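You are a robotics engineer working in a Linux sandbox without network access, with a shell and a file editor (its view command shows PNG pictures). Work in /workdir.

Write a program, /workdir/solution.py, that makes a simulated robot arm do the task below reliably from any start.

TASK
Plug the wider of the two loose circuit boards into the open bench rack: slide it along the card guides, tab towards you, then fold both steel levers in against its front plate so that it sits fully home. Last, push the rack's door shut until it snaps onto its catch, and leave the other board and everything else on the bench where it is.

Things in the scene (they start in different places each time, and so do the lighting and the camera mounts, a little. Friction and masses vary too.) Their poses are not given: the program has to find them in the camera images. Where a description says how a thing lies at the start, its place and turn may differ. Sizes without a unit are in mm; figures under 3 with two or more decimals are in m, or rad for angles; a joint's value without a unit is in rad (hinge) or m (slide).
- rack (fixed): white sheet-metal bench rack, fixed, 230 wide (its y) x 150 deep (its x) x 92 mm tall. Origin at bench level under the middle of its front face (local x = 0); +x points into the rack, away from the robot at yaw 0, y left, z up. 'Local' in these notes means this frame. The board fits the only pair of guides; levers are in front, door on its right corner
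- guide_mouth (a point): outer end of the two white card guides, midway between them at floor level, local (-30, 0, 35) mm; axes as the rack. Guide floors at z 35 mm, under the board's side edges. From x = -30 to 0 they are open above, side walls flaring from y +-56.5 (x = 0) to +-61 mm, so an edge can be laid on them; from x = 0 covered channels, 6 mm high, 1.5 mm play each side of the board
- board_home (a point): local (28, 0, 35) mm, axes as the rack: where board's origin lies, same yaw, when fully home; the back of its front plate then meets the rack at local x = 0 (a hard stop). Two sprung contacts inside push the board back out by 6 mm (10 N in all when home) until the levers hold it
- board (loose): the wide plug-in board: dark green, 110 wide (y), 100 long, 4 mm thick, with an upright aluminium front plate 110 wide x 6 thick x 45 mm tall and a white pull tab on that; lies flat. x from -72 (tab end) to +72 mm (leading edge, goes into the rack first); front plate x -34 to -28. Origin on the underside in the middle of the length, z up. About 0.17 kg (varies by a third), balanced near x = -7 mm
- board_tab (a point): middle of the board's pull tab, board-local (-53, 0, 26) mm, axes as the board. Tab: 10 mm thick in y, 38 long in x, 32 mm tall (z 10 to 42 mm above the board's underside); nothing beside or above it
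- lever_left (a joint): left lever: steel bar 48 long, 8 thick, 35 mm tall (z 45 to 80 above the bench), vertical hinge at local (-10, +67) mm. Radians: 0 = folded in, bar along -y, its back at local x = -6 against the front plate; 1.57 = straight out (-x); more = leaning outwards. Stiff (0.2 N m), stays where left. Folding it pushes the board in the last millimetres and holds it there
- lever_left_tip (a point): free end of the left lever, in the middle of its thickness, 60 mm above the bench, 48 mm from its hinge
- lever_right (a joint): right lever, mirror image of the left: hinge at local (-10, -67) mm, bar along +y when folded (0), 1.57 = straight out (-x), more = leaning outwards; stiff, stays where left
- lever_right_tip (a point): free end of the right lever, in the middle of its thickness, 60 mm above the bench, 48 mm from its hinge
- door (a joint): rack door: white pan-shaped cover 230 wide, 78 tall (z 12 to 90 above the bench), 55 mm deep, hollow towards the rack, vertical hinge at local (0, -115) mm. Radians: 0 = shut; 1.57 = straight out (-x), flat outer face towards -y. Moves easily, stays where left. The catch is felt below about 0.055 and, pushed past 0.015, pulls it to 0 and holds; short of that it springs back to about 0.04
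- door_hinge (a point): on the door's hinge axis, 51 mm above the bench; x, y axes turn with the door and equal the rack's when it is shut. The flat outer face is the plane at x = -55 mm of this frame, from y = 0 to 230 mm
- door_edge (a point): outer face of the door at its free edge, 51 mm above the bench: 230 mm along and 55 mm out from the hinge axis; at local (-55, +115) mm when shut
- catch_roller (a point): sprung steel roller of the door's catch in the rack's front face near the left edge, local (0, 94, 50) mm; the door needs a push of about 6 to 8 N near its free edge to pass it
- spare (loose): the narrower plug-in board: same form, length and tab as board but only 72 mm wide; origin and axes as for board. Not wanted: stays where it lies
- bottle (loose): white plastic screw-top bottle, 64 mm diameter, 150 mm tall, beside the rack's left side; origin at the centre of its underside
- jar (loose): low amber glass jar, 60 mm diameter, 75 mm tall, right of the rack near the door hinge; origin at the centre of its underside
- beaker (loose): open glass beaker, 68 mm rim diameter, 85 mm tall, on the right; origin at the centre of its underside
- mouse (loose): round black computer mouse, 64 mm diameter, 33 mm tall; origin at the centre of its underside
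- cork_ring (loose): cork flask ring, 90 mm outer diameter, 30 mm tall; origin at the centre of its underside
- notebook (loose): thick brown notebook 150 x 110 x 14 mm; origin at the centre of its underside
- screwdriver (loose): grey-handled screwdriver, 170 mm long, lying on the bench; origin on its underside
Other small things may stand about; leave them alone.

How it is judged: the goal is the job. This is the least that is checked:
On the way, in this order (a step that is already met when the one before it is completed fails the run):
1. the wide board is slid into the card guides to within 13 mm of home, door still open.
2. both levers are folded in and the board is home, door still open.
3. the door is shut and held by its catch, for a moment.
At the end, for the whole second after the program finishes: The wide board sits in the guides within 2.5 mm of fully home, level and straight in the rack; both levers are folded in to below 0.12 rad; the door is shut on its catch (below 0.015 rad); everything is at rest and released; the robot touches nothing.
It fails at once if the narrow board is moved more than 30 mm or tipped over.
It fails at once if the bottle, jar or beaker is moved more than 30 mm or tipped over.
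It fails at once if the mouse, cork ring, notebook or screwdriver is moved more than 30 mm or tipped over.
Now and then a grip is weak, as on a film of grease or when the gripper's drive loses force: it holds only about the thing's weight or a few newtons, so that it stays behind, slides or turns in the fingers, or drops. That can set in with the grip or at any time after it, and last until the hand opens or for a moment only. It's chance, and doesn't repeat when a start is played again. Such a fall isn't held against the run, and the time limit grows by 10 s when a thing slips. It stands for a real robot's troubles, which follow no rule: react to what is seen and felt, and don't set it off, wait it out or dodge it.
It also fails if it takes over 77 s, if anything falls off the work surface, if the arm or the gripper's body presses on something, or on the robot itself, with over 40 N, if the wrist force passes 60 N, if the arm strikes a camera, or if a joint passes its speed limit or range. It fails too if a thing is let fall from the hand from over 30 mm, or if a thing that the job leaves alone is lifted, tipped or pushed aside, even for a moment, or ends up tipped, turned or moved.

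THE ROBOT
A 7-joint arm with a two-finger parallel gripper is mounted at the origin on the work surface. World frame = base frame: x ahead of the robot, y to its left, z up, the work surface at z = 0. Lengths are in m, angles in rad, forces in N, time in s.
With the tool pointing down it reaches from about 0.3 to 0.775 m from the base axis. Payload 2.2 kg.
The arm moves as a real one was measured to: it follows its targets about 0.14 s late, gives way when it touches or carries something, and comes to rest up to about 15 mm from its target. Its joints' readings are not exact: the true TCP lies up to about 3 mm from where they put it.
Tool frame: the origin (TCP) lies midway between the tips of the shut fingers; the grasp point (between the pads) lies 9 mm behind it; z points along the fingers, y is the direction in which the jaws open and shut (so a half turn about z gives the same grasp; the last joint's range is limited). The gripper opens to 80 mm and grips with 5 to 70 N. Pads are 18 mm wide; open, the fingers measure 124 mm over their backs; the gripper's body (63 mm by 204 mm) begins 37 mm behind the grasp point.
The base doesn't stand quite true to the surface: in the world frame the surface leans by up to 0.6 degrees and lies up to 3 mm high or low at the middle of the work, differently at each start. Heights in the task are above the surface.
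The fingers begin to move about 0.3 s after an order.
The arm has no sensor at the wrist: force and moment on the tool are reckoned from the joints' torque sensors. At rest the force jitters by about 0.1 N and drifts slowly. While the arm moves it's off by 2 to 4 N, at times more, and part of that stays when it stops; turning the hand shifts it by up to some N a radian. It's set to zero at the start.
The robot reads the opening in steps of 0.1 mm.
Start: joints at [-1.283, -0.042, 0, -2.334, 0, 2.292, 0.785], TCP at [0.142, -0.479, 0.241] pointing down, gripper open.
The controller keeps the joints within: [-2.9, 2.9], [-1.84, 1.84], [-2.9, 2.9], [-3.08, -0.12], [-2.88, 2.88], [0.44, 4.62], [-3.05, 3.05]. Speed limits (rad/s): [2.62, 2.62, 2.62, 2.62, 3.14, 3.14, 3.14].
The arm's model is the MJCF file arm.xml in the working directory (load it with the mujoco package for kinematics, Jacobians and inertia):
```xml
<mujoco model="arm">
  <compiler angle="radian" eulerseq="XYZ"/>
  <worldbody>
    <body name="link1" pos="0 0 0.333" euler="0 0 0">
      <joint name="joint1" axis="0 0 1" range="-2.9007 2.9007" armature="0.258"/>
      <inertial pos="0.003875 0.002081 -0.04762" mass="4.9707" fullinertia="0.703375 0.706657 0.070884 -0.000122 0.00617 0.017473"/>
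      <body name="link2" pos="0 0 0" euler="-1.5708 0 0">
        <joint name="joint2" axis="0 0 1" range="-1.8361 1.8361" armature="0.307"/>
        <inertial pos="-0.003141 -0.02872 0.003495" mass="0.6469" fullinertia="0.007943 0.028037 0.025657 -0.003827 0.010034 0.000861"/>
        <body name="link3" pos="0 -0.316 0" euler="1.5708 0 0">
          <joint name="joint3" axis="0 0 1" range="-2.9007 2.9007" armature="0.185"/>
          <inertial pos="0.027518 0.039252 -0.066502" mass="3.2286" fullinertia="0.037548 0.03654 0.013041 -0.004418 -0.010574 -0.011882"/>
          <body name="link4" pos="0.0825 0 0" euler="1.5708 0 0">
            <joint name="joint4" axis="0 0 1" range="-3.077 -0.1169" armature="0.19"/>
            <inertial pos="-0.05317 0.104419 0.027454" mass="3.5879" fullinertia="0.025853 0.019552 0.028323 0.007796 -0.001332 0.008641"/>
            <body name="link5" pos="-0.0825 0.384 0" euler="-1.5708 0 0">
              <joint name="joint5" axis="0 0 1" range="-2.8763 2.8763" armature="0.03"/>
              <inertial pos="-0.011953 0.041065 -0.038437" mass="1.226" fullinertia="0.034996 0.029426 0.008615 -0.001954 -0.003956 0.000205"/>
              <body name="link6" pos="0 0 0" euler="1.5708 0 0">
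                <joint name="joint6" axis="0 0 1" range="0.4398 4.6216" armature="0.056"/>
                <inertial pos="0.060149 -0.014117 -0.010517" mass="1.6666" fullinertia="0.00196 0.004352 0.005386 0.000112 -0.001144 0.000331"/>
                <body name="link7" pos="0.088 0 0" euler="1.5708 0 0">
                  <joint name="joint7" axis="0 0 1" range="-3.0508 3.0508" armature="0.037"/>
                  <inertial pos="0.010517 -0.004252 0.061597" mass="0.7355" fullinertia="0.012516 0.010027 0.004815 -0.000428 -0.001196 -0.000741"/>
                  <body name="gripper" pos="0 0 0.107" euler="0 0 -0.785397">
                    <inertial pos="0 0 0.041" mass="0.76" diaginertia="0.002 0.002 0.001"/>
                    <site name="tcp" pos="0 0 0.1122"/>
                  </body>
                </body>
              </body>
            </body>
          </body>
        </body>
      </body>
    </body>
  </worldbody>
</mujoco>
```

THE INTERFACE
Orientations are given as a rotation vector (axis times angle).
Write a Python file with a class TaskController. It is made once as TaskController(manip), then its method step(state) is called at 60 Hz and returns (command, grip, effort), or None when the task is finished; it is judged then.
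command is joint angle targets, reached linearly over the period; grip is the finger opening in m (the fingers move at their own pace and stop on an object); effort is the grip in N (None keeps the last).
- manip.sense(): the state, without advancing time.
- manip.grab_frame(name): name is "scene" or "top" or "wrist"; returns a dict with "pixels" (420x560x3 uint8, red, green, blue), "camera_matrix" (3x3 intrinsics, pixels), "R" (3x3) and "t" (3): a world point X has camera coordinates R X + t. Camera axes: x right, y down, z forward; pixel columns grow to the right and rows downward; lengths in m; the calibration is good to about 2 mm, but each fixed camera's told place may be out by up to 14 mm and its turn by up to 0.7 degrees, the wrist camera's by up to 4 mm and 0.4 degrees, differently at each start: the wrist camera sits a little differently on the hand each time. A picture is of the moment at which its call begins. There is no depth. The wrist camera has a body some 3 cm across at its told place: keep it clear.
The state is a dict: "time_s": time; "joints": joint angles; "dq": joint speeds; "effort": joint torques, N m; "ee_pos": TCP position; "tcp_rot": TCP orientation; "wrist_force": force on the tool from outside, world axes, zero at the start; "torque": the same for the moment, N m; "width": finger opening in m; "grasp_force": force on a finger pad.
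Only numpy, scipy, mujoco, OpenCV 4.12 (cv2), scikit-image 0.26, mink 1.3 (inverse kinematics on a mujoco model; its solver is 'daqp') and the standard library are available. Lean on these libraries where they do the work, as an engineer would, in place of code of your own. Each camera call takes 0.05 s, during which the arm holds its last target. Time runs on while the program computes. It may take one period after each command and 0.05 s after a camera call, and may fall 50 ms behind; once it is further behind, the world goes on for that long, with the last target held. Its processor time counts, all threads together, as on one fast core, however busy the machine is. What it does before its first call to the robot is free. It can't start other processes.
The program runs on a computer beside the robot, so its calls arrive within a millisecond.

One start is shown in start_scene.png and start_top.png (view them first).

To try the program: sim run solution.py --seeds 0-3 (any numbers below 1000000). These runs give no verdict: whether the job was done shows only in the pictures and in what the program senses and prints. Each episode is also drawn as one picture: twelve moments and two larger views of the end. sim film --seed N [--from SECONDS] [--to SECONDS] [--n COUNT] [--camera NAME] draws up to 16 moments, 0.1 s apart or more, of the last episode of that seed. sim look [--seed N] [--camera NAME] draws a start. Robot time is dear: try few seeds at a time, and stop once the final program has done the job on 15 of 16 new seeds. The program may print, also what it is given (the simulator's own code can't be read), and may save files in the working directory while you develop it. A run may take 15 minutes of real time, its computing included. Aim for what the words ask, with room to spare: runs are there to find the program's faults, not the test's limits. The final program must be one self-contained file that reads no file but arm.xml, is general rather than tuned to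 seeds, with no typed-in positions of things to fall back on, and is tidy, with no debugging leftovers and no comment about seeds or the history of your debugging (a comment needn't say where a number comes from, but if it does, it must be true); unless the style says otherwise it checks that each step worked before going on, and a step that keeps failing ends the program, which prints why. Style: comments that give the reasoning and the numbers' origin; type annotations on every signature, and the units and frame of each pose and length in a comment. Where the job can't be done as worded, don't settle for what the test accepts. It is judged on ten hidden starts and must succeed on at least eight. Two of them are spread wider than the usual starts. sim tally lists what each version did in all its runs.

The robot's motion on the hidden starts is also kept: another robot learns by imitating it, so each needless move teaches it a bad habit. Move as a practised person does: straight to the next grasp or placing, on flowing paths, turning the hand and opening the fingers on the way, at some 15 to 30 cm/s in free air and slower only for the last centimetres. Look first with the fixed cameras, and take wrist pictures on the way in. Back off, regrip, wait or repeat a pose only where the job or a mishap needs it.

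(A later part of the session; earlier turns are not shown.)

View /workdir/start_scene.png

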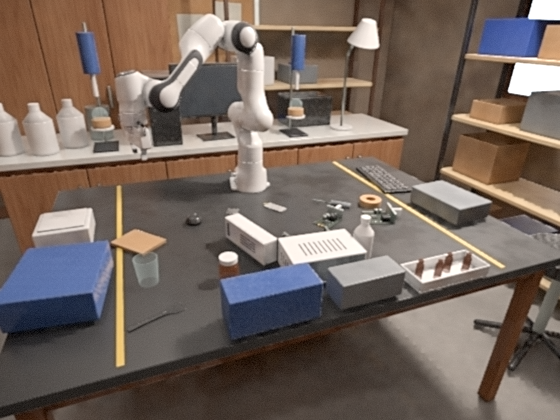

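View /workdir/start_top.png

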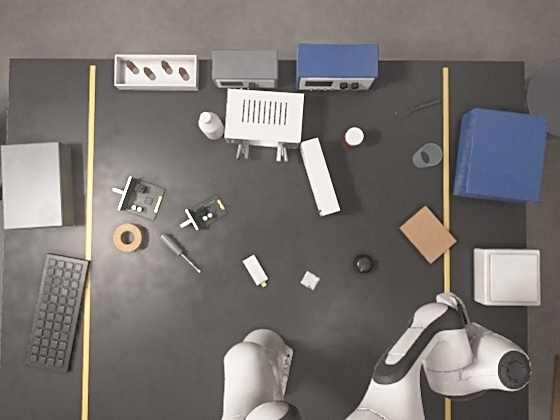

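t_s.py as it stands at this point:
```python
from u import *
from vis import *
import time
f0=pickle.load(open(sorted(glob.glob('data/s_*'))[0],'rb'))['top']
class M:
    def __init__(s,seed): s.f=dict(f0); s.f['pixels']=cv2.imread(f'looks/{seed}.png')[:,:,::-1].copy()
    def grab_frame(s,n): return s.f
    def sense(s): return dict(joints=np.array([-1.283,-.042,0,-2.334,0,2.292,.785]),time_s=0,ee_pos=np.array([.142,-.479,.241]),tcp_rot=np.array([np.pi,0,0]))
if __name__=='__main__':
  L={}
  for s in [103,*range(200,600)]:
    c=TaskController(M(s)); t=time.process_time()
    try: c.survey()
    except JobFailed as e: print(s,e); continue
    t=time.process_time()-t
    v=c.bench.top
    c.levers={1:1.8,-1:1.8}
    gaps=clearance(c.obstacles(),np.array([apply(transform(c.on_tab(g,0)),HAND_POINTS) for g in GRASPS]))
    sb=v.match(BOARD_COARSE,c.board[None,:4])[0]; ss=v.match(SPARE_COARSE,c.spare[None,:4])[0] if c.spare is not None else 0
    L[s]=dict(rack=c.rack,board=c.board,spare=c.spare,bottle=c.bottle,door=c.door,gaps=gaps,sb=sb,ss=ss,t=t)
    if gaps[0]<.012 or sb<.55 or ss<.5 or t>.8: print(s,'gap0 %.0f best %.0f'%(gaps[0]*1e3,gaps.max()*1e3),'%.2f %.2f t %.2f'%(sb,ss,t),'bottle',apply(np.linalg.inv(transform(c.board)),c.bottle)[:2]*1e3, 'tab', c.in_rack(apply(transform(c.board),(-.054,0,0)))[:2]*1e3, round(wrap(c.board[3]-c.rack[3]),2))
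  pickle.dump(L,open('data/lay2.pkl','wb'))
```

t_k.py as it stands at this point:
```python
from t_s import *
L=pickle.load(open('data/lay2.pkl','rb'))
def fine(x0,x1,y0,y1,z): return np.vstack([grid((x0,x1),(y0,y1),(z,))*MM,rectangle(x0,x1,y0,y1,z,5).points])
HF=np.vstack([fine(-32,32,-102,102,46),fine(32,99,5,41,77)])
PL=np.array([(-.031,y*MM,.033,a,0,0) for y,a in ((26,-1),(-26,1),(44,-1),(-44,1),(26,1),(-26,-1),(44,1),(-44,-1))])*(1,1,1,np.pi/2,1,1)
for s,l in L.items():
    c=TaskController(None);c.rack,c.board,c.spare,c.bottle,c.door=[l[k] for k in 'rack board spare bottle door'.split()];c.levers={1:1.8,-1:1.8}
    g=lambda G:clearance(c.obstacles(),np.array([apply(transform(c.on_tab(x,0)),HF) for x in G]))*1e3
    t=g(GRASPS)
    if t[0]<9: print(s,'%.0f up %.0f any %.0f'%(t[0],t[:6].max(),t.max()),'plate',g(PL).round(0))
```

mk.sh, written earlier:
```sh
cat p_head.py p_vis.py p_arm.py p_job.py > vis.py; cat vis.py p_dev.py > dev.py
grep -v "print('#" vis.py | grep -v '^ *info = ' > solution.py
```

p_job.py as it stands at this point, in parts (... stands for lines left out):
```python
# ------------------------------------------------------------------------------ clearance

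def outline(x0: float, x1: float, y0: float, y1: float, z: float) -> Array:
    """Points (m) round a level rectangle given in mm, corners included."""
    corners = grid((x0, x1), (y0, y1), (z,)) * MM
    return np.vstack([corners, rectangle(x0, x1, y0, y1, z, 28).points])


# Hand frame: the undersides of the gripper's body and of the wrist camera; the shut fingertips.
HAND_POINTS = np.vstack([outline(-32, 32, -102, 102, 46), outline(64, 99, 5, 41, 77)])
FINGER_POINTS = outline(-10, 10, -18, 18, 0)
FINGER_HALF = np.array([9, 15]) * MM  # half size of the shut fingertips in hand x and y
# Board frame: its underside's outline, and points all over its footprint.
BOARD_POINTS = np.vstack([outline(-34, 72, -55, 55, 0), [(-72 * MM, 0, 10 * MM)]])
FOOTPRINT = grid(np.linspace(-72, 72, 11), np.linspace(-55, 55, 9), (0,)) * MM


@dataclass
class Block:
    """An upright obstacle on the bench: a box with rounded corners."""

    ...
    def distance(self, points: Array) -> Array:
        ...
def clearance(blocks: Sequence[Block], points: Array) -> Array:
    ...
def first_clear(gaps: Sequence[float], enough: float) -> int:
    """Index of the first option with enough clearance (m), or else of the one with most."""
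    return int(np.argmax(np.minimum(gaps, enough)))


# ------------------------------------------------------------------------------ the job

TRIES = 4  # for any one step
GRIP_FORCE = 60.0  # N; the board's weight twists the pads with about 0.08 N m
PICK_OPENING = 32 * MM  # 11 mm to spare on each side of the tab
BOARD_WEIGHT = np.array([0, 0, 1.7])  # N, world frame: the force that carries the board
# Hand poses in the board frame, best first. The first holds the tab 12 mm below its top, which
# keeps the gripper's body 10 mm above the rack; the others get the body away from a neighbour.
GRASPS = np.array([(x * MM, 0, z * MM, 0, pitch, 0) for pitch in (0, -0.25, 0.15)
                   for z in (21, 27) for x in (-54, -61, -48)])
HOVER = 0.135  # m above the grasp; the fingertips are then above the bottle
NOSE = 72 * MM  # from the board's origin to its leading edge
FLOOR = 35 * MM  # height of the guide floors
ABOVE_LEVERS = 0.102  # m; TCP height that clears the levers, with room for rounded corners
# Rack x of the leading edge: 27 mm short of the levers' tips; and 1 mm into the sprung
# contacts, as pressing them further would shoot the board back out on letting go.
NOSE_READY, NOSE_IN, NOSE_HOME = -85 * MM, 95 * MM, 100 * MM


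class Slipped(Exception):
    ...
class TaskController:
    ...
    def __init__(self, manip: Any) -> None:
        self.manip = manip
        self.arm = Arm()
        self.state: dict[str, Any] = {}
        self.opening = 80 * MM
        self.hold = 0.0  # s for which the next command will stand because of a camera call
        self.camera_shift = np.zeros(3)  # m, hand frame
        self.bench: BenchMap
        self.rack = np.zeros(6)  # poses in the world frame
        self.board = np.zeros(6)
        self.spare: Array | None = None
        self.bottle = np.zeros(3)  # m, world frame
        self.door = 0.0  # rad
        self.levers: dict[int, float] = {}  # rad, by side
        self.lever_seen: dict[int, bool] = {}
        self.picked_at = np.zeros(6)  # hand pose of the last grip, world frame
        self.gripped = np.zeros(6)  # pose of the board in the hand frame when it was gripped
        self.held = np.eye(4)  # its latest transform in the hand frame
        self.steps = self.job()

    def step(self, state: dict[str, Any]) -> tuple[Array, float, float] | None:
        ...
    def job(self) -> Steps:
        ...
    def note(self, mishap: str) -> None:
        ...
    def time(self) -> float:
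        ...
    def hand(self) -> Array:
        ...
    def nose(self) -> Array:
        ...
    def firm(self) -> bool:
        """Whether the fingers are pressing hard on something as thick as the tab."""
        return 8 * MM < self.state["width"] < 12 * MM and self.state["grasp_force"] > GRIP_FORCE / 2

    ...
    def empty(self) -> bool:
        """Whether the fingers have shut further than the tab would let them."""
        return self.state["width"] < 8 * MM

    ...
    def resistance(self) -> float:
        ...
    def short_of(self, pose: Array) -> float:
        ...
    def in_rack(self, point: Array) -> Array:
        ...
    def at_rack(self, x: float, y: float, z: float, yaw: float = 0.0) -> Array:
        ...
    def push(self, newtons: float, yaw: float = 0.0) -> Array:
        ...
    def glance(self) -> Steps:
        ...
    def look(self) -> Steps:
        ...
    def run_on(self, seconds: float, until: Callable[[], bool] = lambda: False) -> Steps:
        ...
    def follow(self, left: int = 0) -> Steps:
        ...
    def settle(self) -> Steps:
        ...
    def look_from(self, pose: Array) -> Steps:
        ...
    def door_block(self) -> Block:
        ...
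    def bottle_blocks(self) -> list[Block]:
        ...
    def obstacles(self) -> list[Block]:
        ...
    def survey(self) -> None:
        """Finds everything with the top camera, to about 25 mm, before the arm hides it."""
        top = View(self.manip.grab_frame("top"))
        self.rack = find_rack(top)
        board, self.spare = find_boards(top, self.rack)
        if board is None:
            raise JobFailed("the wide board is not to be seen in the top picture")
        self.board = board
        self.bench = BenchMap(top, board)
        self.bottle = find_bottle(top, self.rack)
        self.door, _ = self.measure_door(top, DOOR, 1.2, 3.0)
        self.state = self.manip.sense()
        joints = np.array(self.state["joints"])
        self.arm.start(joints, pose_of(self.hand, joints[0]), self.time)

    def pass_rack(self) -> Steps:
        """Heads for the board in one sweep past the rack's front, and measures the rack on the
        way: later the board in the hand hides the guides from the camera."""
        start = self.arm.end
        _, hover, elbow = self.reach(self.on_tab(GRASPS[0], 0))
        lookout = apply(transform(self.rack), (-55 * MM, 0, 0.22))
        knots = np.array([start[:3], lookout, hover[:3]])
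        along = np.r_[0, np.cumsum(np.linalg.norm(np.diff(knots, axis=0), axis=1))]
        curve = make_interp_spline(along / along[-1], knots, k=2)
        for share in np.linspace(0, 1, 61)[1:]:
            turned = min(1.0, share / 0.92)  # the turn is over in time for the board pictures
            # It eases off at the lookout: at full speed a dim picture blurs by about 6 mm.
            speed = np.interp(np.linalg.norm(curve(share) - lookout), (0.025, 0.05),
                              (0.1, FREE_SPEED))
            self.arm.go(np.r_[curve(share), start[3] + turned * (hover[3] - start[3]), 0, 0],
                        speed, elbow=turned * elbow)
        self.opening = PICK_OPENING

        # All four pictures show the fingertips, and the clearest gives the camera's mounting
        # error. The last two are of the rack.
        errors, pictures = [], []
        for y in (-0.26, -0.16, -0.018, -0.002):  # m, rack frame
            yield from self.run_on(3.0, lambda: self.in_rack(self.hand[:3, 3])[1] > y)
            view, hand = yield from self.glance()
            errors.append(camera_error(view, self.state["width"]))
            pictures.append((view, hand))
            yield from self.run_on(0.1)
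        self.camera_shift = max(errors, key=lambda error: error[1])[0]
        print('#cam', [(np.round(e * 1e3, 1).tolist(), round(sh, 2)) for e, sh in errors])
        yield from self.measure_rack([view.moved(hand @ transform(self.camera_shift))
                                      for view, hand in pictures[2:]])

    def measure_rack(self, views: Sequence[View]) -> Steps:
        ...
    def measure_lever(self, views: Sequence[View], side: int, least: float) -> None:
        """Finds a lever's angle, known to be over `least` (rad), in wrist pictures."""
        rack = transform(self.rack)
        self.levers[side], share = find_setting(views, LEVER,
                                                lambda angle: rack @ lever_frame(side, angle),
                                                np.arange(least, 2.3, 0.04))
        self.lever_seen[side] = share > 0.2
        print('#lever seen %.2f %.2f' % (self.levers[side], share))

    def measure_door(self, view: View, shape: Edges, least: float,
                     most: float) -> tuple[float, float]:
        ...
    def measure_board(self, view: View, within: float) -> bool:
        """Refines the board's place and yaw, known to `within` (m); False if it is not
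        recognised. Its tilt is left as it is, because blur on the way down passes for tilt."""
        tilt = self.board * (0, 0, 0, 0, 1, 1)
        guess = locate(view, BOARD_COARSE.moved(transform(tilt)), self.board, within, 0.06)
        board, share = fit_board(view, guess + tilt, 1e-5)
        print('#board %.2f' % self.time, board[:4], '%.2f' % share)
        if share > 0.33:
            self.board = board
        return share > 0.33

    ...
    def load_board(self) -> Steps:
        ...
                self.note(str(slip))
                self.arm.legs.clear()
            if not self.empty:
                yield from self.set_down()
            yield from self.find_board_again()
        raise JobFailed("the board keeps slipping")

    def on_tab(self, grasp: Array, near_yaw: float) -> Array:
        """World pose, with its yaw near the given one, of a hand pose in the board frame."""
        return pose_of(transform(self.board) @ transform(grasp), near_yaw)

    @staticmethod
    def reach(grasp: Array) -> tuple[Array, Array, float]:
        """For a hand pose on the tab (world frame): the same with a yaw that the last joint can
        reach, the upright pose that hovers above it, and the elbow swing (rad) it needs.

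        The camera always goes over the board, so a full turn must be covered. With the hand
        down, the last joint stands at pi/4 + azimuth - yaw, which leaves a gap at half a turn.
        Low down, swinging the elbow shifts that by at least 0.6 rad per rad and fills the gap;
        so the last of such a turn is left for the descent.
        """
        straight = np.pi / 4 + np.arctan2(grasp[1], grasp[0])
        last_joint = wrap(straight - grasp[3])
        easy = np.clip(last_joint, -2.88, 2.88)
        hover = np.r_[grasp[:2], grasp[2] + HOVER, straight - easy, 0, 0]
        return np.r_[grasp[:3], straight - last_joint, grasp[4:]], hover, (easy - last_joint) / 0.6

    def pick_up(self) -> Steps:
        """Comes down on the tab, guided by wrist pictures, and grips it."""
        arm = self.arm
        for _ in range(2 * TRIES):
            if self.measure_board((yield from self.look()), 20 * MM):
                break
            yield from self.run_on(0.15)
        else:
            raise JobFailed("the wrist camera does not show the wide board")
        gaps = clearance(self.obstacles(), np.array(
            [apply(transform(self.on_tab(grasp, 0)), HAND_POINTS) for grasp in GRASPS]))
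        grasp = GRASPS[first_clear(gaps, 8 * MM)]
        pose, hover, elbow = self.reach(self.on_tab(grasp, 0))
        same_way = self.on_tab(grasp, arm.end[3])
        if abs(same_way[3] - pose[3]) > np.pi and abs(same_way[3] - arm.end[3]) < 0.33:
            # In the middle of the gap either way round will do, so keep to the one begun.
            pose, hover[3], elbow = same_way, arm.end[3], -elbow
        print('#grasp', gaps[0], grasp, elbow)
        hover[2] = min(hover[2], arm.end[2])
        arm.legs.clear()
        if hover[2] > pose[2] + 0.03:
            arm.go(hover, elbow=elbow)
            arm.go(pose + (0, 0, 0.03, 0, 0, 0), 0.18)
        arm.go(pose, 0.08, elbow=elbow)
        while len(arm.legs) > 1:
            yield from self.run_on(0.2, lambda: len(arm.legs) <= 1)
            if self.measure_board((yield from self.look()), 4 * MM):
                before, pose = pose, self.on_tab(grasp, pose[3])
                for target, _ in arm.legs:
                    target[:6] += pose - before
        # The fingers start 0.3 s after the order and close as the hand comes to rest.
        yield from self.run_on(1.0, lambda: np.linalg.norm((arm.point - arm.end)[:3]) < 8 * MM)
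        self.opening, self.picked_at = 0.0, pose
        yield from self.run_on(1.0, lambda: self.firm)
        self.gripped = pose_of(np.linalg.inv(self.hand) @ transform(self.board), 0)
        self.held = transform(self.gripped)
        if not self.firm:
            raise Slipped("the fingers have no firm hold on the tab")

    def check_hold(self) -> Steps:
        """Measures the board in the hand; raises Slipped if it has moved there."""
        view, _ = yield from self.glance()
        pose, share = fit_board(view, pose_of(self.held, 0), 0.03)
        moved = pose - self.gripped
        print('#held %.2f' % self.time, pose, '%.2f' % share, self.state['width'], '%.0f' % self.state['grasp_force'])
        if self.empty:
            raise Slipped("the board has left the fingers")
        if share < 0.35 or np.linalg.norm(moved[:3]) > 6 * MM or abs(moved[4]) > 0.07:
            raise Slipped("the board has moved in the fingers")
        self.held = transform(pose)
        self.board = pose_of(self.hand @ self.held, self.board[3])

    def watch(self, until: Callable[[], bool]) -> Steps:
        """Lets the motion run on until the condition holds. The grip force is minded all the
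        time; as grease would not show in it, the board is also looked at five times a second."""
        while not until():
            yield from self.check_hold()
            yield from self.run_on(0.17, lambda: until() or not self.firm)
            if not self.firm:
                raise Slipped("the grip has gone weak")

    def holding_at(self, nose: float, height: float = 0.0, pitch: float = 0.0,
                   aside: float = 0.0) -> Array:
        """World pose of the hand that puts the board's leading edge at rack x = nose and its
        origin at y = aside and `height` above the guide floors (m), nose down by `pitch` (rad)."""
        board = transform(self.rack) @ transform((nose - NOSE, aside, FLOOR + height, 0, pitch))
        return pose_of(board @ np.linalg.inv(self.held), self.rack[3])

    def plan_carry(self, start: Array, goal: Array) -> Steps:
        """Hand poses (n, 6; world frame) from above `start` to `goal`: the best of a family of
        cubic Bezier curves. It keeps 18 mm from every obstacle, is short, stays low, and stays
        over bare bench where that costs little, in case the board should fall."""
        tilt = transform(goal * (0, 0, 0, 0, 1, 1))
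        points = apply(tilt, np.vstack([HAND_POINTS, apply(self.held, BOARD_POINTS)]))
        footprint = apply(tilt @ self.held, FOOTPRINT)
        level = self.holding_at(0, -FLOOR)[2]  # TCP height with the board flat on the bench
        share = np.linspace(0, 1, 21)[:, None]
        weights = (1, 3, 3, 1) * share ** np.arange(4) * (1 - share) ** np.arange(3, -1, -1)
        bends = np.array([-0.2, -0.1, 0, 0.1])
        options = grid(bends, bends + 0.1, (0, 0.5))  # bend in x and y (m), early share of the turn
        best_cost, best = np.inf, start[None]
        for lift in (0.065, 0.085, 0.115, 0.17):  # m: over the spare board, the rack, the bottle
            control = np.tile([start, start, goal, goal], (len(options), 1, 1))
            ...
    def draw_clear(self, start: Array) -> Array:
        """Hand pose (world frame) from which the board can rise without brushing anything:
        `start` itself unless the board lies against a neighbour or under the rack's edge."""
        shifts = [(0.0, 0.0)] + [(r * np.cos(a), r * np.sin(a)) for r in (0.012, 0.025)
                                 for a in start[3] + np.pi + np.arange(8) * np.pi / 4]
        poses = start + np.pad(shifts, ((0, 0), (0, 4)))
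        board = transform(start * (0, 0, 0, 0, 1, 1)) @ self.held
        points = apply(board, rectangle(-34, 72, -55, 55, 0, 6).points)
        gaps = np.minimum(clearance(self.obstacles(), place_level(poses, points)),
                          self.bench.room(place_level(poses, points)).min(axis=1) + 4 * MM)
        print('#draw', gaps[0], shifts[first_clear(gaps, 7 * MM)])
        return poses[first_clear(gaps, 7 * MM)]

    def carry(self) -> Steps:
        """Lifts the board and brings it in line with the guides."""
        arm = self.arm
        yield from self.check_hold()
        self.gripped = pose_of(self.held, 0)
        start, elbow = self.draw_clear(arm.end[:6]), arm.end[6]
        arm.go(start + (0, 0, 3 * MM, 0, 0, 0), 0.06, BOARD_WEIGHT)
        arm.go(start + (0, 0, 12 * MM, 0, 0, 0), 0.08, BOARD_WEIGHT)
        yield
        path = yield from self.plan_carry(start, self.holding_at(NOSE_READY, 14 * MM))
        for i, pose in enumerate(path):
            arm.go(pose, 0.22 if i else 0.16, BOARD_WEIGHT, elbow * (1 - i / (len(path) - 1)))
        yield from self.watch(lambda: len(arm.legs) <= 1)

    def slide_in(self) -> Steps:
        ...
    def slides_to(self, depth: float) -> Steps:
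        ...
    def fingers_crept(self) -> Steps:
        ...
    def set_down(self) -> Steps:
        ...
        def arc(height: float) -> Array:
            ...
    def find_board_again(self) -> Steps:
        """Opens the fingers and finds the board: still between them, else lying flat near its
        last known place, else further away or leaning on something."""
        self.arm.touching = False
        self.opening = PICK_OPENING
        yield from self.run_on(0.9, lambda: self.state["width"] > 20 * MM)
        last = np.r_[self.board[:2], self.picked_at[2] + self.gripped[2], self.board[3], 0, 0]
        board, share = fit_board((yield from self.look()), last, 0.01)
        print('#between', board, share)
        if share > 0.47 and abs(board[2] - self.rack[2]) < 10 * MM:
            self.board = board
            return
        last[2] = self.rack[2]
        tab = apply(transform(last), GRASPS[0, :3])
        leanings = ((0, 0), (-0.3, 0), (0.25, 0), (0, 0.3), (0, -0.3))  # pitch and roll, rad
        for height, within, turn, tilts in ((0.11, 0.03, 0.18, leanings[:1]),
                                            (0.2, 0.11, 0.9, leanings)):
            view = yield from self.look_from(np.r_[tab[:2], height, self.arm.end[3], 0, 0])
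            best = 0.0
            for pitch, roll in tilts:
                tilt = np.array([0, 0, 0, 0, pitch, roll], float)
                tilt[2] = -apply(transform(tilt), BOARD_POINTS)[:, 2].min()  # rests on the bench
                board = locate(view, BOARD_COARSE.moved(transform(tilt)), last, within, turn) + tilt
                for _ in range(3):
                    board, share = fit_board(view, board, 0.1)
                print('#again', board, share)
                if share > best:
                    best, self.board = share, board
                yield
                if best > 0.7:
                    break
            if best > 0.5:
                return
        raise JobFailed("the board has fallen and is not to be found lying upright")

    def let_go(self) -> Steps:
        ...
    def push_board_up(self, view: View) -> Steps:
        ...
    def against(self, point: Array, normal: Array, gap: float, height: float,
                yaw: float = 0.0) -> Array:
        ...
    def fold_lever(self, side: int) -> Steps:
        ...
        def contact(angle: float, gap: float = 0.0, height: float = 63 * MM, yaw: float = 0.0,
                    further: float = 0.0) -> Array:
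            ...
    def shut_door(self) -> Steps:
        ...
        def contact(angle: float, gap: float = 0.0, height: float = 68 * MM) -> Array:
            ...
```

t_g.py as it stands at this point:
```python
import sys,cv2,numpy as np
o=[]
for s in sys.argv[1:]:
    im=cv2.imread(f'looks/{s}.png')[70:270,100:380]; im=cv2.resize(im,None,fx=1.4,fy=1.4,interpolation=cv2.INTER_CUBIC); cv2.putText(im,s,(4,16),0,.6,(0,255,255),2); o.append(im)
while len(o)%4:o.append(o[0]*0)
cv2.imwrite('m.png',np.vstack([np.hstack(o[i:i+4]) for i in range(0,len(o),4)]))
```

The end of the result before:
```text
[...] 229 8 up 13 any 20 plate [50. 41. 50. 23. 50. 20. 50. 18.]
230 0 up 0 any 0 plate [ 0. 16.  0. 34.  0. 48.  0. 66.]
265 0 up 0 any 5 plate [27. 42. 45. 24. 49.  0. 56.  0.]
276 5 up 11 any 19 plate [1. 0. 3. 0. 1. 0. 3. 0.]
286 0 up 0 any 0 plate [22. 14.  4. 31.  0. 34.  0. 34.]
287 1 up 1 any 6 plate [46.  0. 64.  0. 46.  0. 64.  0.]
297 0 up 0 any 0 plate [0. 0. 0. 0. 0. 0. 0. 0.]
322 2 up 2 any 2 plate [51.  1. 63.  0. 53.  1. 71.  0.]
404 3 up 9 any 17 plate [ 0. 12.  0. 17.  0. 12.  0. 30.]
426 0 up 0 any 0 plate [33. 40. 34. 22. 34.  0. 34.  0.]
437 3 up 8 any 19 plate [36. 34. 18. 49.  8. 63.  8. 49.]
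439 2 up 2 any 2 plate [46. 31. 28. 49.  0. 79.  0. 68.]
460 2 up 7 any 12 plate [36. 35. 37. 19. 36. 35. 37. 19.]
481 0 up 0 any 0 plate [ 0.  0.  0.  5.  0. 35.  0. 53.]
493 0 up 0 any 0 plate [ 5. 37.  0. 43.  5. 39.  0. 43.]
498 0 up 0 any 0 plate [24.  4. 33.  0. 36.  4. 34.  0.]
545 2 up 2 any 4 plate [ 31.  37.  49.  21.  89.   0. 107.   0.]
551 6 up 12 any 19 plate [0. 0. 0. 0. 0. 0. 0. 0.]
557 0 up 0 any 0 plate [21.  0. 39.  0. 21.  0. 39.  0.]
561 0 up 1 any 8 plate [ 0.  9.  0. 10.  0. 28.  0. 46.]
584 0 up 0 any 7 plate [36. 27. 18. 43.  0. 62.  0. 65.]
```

```bash
cd /workdir && cat > t_l.py <<'E'
from t_s import *
import os
o=[]
for n in sorted(glob.glob('data/r_*'),key=os.path.getmtime)[::-1][:12]:
    d=pickle.load(open(n,'rb')); top=View(d[1][0]); r=find_rack(top); bo=find_bottle(top,r)
    bo=apply(transform(d[2]['rack'][:4])@np.linalg.inv(transform(r)),bo)
    V=[]
    for f in [f for f in d[1] if f['name']=='wrist']:
        st=f['st'];H=np.eye(4);H[:3,:3]=Rotation.from_rotvec(st['tcp_rot']).as_matrix();H[:3,3]=st['ee_pos'];H=H@FLIP
        v=View(f).moved(H@transform(d[2]['shift'])@np.linalg.inv(H)); 
        q=v.project(bo+np.array([[0,0,.15],[0,0,0]])); V.append((np.abs((q-(280,210))/(280,210)).max(),v,f))
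    _,v,f=min(V,key=lambda x:x[0]); im=f['pixels'][:,:,::-1].copy()
    for z,rr in ((0,32),(110,32),(150,17)):
        for q in v.project(circle((0,0,z),rr,60).points+bo): cv2.circle(im,tuple(int(np.clip(x,-999,999)) for x in q),1,(0,0,255),-1)
    o.append(cv2.resize(im,None,fx=.7,fy=.7,interpolation=cv2.INTER_AREA))
cv2.imwrite('m.png',np.vstack([np.hstack(o[i:i+4]) for i in (0,4,8)]))
E
python t_l.py
```

View /workdir/m.png

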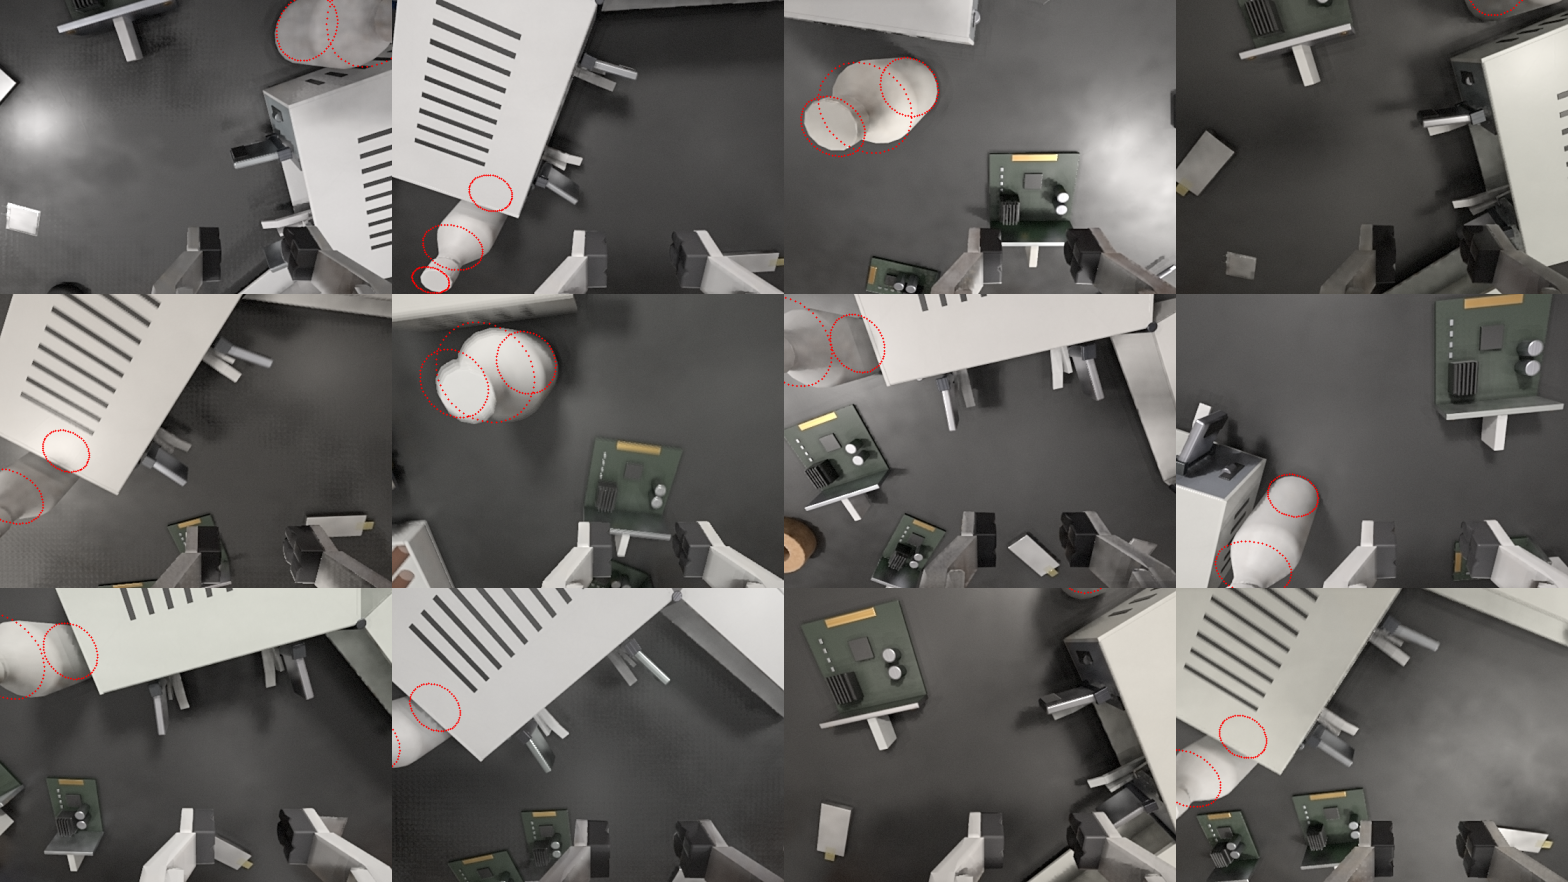

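```bash
cd /workdir && python - <<'E'
s=open('p_job.py').read()
def rep(a,b,n=1):
    global s
    assert s.count(a)==n,(a,s.count(a))
    s=s.replace(a,b)
rep('''def outline(x0: float, x1: float, y0: float, y1: float, z: float) -> Array:
    """Points (m) round a level rectangle given in mm, corners included."""
    corners = grid((x0, x1), (y0, y1), (z,)) * MM
    return np.vstack([corners, rectangle(x0, x1, y0, y1, z, 28).points])
''','''def outline(x0: float, x1: float, y0: float, y1: float, z: float, step: float = 28) -> Array:
    """Points (m) round a level rectangle, corners included, about every `step` (all mm)."""
    corners = grid((x0, x1), (y0, y1), (z,)) * MM
    return np.vstack([corners, rectangle(x0, x1, y0, y1, z, step).points])
''')
rep('''# Hand frame: the undersides of the gripper's body and of the wrist camera; the shut fingertips.
HAND_POINTS = np.vstack([outline(-32, 32, -102, 102, 46), outline(64, 99, 5, 41, 77)])
''','''# Hand frame: the undersides of the gripper's body and of the wrist camera; the shut fingertips.
# The fine set is for tight places, where a corner could poke between the coarse points.
HAND_POINTS, HAND_FINE = (np.vstack([outline(-32, 32, -102, 102, 46, step),
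                                     outline(64, 99, 5, 41, 77, step)]) for step in (28, 6))
''')
rep('''FOOTPRINT = grid(''','''BOARD_FINE = np.vstack([outline(-34, 72, -55, 55, 0, 6), outline(-72, -34, -5, 5, 10, 12)])
FOOTPRINT = grid(''')
rep('''GRASPS = np.array([(x * MM, 0, z * MM, 0, pitch, 0) for pitch in (0, -0.25, 0.15)
                   for z in (21, 27) for x in (-54, -61, -48)])
''','''TAB_GRASPS = np.array([(x * MM, 0, z * MM, 0, pitch, 0) for pitch in (0, -0.25, 0.15)
                       for z in (21, 27) for x in (-54, -61, -48)])
# For a tab that cannot be got at: across the front plate, beside the tab and 6 mm above the
# heat sink. Those that put the camera over the board come first.
PLATE_GRASPS = np.array([(-31 * MM, side * y * MM, 33 * MM, turn * side * np.pi / 2, 0, 0)
                         for turn in (-1, 1) for y in (26, 44) for side in (1, -1)])
TAB_THICKNESS, PLATE_THICKNESS = 10 * MM, 6 * MM
''')
rep('''HOVER = 0.135  # m above the grasp; the fingertips are then above the bottle
''','''HOVER = 0.135  # m above the grasp; the fingertips are then above the bottle
TURNING_HEIGHT = 0.12  # m; TCP height from which the gripper's body passes over the bottle
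''')
rep('''        self.picked_at = np.zeros(6)''','''        self.thickness = TAB_THICKNESS  # m, of the part that is gripped
        self.picked_at = np.zeros(6)''')
rep('''        """Whether the fingers are pressing hard on something as thick as the tab."""
        return 8 * MM < self.state["width"] < 12 * MM and self.state["grasp_force"] > GRIP_FORCE / 2
''','''        """Whether the fingers are pressing hard on something as thick as expected."""
        return (abs(self.state["width"] - self.thickness) < 2 * MM
                and self.state["grasp_force"] > GRIP_FORCE / 2)
''')
rep('''        """Whether the fingers have shut further than the tab would let them."""
        return self.state["width"] < 8 * MM
''','''        """Whether the fingers have shut further than the board would let them."""
        return self.state["width"] < self.thickness - 2 * MM
''')
rep('''        self.door, _ = self.measure_door(top, DOOR, 1.2, 3.0)
''','''        self.door, _ = self.measure_door(top, DOOR, 1.2, 3.0)
        for side in (LEFT, RIGHT):
            self.measure_lever([top], side, 1.3)
''')
rep("known to be over `least` (rad), in wrist pictures.","known to be over `least` (rad), in pictures.")
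rep("self.reach(self.on_tab(GRASPS[0], 0))","self.reach(self.on_board(self.choose_grasp()[0], 0))")
rep("guess = locate(view, BOARD_COARSE.moved(transform(tilt)), self.board, within, 0.06)",
"""turn = max(0.06, 3 * within)  # rad
        guess = locate(view, BOARD_COARSE.moved(transform(tilt)), self.board, within, turn)""")
rep("For a hand pose on the tab (world frame)","For a hand pose on the board (world frame)")
rep("The camera always goes over the board, so a full turn must be covered.","On the tab the camera always goes over the board, so a full turn must be covered.")
a=s.index("    def pick_up(self)"); b=s.index("    def check_hold(self)")
old=s[a:b]
mid=old[old.index("        pose, hover, elbow = self.reach("):old.index("        self.gripped = pose_of(")]
mid=mid.replace('''        hover[2] = min(hover[2], arm.end[2])
        arm.legs.clear()
''','''        turning = abs(hover[3] - arm.end[3]) > 0.5
        hover[2] = min(hover[2], max(arm.end[2], TURNING_HEIGHT if turning else 0))
        arm.legs.clear()
        if turning:
            self.rise()
''')
s=s[:a]+'''    def choose_grasp(self) -> tuple[Array, float]:
        """The first grasp (board frame) that leaves the hand 8 mm from every obstacle, or else
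        the roomiest, and its clearance (m). The bottle's place is good to about 4 mm."""
        grasps = np.vstack([TAB_GRASPS, PLATE_GRASPS])
        gaps = clearance(self.obstacles(), np.array(
            [apply(transform(self.on_board(grasp, 0)), HAND_FINE) for grasp in grasps]))
        best = first_clear(gaps, 8 * MM)
        print('#grasp', gaps[0], grasps[best], gaps[best])
        return grasps[best], gaps[best]

    def pick_up(self) -> Steps:
        """Grips the tab; if there is no room for that, first draws the board into the open."""
        within = 20 * MM  # how far the board may be from where it is thought to be
        for _ in range(TRIES):
            yield from self.sight_board(within)
            grasp, gap = self.choose_grasp()
            if gap < MM:
                raise JobFailed("there is no room for the hand at the wide board")
            on_tab = grasp[1] == 0
            self.thickness = TAB_THICKNESS if on_tab else PLATE_THICKNESS
            yield from self.grip(grasp)
            if on_tab:
                if not self.firm:
                    raise Slipped("the fingers have no firm hold on the tab")
                return
            within = 20 * MM + (yield from self.draw_out())
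        raise JobFailed("the board cannot be drawn into the open")

    def sight_board(self, within: float) -> Steps:
        """Takes wrist pictures until one shows the board, `within` (m) of its supposed place."""
        for _ in range(2 * TRIES):
            if self.measure_board((yield from self.look()), within):
                return
            yield from self.run_on(0.15)
        raise JobFailed("the wrist camera does not show the wide board")

    def rise(self) -> None:
        """Queues a leg straight up to where the hand can turn freely, unless it is there."""
        end = self.arm.end
        self.arm.go(np.r_[end[:2], max(end[2], TURNING_HEIGHT), end[3], 0, 0], 0.2)

    def grip(self, grasp: Array) -> Steps:
        """Comes down to a hand pose in the board frame, guided by wrist pictures, and grips."""
        arm = self.arm
'''+mid+'''        self.gripped = pose_of(np.linalg.inv(self.hand) @ transform(self.board), 0)
        self.held = transform(self.gripped)

    def way_out(self) -> Array:
        """The shortest level shift (m, world frame) of the board, held by its plate, that brings
        neither it nor the hand nearer than 8 mm to anything, and leaves 15 mm for the hand on
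        the tab."""
        shifts = np.array([(r * np.cos(a), r * np.sin(a), 0) for r in np.arange(0.02, 0.13, 0.02)
                           for a in np.arange(16) * np.pi / 8])
        ways = shifts[:, None, None] * np.linspace(0, 1, 5)[:, None, None]
        board = apply(transform(self.board), BOARD_FINE) + ways
        hand = apply(transform(self.picked_at), HAND_POINTS) + ways
        on_tab = transform(self.on_board(TAB_GRASPS[0], 0))
        blocks = self.obstacles()
        faults = np.maximum(15 * MM - clearance(blocks, apply(on_tab, HAND_FINE) + ways[:, -1]), 0)
        for gaps in (clearance(blocks, board), clearance(blocks, hand),
                     self.bench.room(board).min(axis=-1)):
            # What is nearer than that to begin with must only not get nearer still.
            faults += 3 * np.maximum(np.minimum(gaps[:, :1], 8 * MM) - gaps, 0).sum(axis=1)
        radius = np.linalg.norm((on_tab[:3, 3] + shifts)[:, :2], axis=1)
        faults += abs(radius - np.clip(radius, 0.32, 0.74))
        best = np.argmin(np.linalg.norm(shifts, axis=1) + 20 * faults)
        print('#way', shifts[best], faults[best])
        return shifts[best]

    def draw_out(self) -> Steps:
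        """Skims the board over the bench by its plate, lets go and goes over the tab. Returns
        how far (m) the board was taken; it may have stayed behind anywhere on the way."""
        arm, start = self.arm, self.picked_at
        if self.firm:
            goal = start + np.r_[self.way_out(), 0, 0, 0]
            arm.go(start + (0, 0, 2 * MM, 0, 0, 0), 0.06, BOARD_WEIGHT)
            arm.go(goal + (0, 0, 2 * MM, 0, 0, 0), 0.12, BOARD_WEIGHT)
            arm.go(goal, 0.06)
            yield from self.run_on(2.0, lambda: not arm.legs or not self.firm)
        if not self.firm:
            self.note("the fingers have no firm hold on the plate")
            arm.legs.clear()
        self.board = self.board + np.r_[arm.end[:2] - start[:2], 0, 0, 0, 0]
        moved = np.linalg.norm(arm.end[:2] - start[:2])
        self.opening = PICK_OPENING
        yield from self.run_on(1.0, lambda: self.state["width"] > PLATE_THICKNESS + 4 * MM)
        _, hover, elbow = self.reach(self.on_board(self.choose_grasp()[0], 0))
        self.rise()
        arm.go(hover, elbow=elbow)
        yield from self.follow()
        return moved

'''+s[b:]
s=s.replace("self.on_tab(","self.on_board(").replace("def on_tab(","def on_board(")
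rep("tab = apply(transform(last), GRASPS[0, :3])","tab = apply(transform(last), TAB_GRASPS[0, :3])")
rep("points = apply(board, rectangle(-34, 72, -55, 55, 0, 6).points)","points = apply(board, BOARD_FINE)")
open('p_job.py','w').write(s)
E
grep -n -A8 "For a hand pose on the board" p_job.py; sh mk.sh
cat > t_k.py <<'E'
from t_s import *
import io,contextlib
o=[]
for s in (103,230,265,286,287,297,322,426,439,481,493,498,545,557,584,561,460):
    c=TaskController(M(s))
    with contextlib.redirect_stdout(io.StringIO()): c.survey(); g,gap=c.choose_grasp()
    print(s,g,'%.3f'%gap,'levers',np.round(list(c.levers.values()),2),end=' ')
    if g[1]!=0:
        c.picked_at=c.on_board(g,0);t=time.process_time();w=c.way_out();print('   t %.2f'%(time.process_time()-t))
        v=c.bench.top;im=cv2.resize(cv2.imread(f'looks/{s}.png'),None,fx=2,fy=2)
        for P,col in ((apply(transform(c.board),BOARD_FINE)+w,(0,0,255)),(apply(transform(c.picked_at),HAND_FINE),(255,100,0))):
            for q in v.project(P): cv2.circle(im,tuple(int((x+.5)*2) for x in q),1,col,-1)
        o.append(im[220:520,250:610])
    else: print()
while len(o)%4:o.append(o[0]*0)
cv2.imwrite('m.png',np.vstack([np.hstack(o[i:i+4]) for i in range(0,len(o),4)]))
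E
python t_k.py
```

View /workdir/m.png

```text
372:        """For a hand pose on the board (world frame): the same with a yaw that the last joint can
373-        reach, the upright pose that hovers above it, and the elbow swing (rad) it needs.
374-
375-        On the tab the camera always goes over the board, so a full turn must be covered. With the hand
376-        down, the last joint stands at pi/4 + azimuth - yaw, which leaves a gap at half a turn.
377-        Low down, swinging the elbow shifts that by at least 0.6 rad per rad and fills the gap;
378-        so the last of such a turn is left for the descent.
379-        """
380-        straight = np.pi / 4 + np.arctan2(grasp[1], grasp[0])
103 [-0.031   0.026   0.033  -1.5708  0.      0.    ] 0.025 levers [1.74 1.64] #way [0.023  0.0554 0.    ] 0.0
   t 0.03
230 [-0.031  -0.026   0.033   1.5708  0.      0.    ] 0.016 levers [1.66 1.78] #way [0.037  0.0153 0.    ] 0.0
   t 0.02
265 [-0.031   0.026   0.033  -1.5708  0.      0.    ] 0.027 levers [1.74 1.6 ] #way [-0.0141  0.0141  0.    ] 0.0
   t 0.03
286 [-0.031   0.026   0.033  -1.5708  0.      0.    ] 0.024 levers [1.7  1.77] #way [-0.04  0.    0.  ] 0.0
   t 0.03
287 [-0.031   0.026   0.033  -1.5708  0.      0.    ] 0.046 levers [1.71 1.69] #way [-0.0141  0.0141  0.    ] 0.0
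   t 0.03
297 [-0.054  0.     0.021  0.     0.     0.   ] 0.000 levers [1.7  1.87] 
322 [-0.031   0.026   0.033  -1.5708  0.      0.    ] 0.051 levers [1.84 1.8 ] #way [-0.0077  0.0185  0.    ] 0.0
   t 0.03
426 [-0.031   0.026   0.033  -1.5708  0.      0.    ] 0.033 levers [1.7  1.78] #way [-0.0141  0.0141  0.    ] 0.0
   t 0.03
439 [-0.031   0.026   0.033  -1.5708  0.      0.    ] 0.046 levers [1.73 1.74] #way [0.   0.02 0.  ] 0.0
   t 0.03
481 [-0.031  -0.026   0.033  -1.5708  0.      0.    ] 0.035 levers [1.67 1.82] #way [0.   0.04 0.  ] 0.0
   t 0.03
493 [-0.031  -0.026   0.033   1.5708  0.      0.    ] 0.039 levers [1.7  1.63] #way [0.0077 0.0185 0.    ] 0.0
   t 0.03
498 [-0.031   0.026   0.033  -1.5708  0.      0.    ] 0.024 levers [1.67 1.81] #way [0.0554 0.023  0.    ] 0.0
   t 0.03
545 [-0.031   0.026   0.033  -1.5708  0.      0.    ] 0.031 levers [1.79 1.62] #way [0.0185 0.0077 0.    ] 0.0
   t 0.03
557 [-0.031   0.026   0.033  -1.5708  0.      0.    ] 0.020 levers [1.73 1.67] #way [-0.037   0.0153  0.    ] 0.0009157921883106088
   t 0.03
584 [-0.031   0.026   0.033  -1.5708  0.      0.    ] 0.036 levers [1.66 1.8 ] #way [-0.0077  0.0185  0.    ] 0.0008624695900031724
   t 0.03
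561 [-0.031  -0.026   0.033   1.5708  0.      0.    ] 0.009 levers [1.87 1.83] #way [-0.02  0.    0.  ] 0.0008101808124573607
   t 0.03
460 [-0.048  0.     0.021  0.     0.15   0.   ] 0.012 levers [1.71 1.7 ]
```

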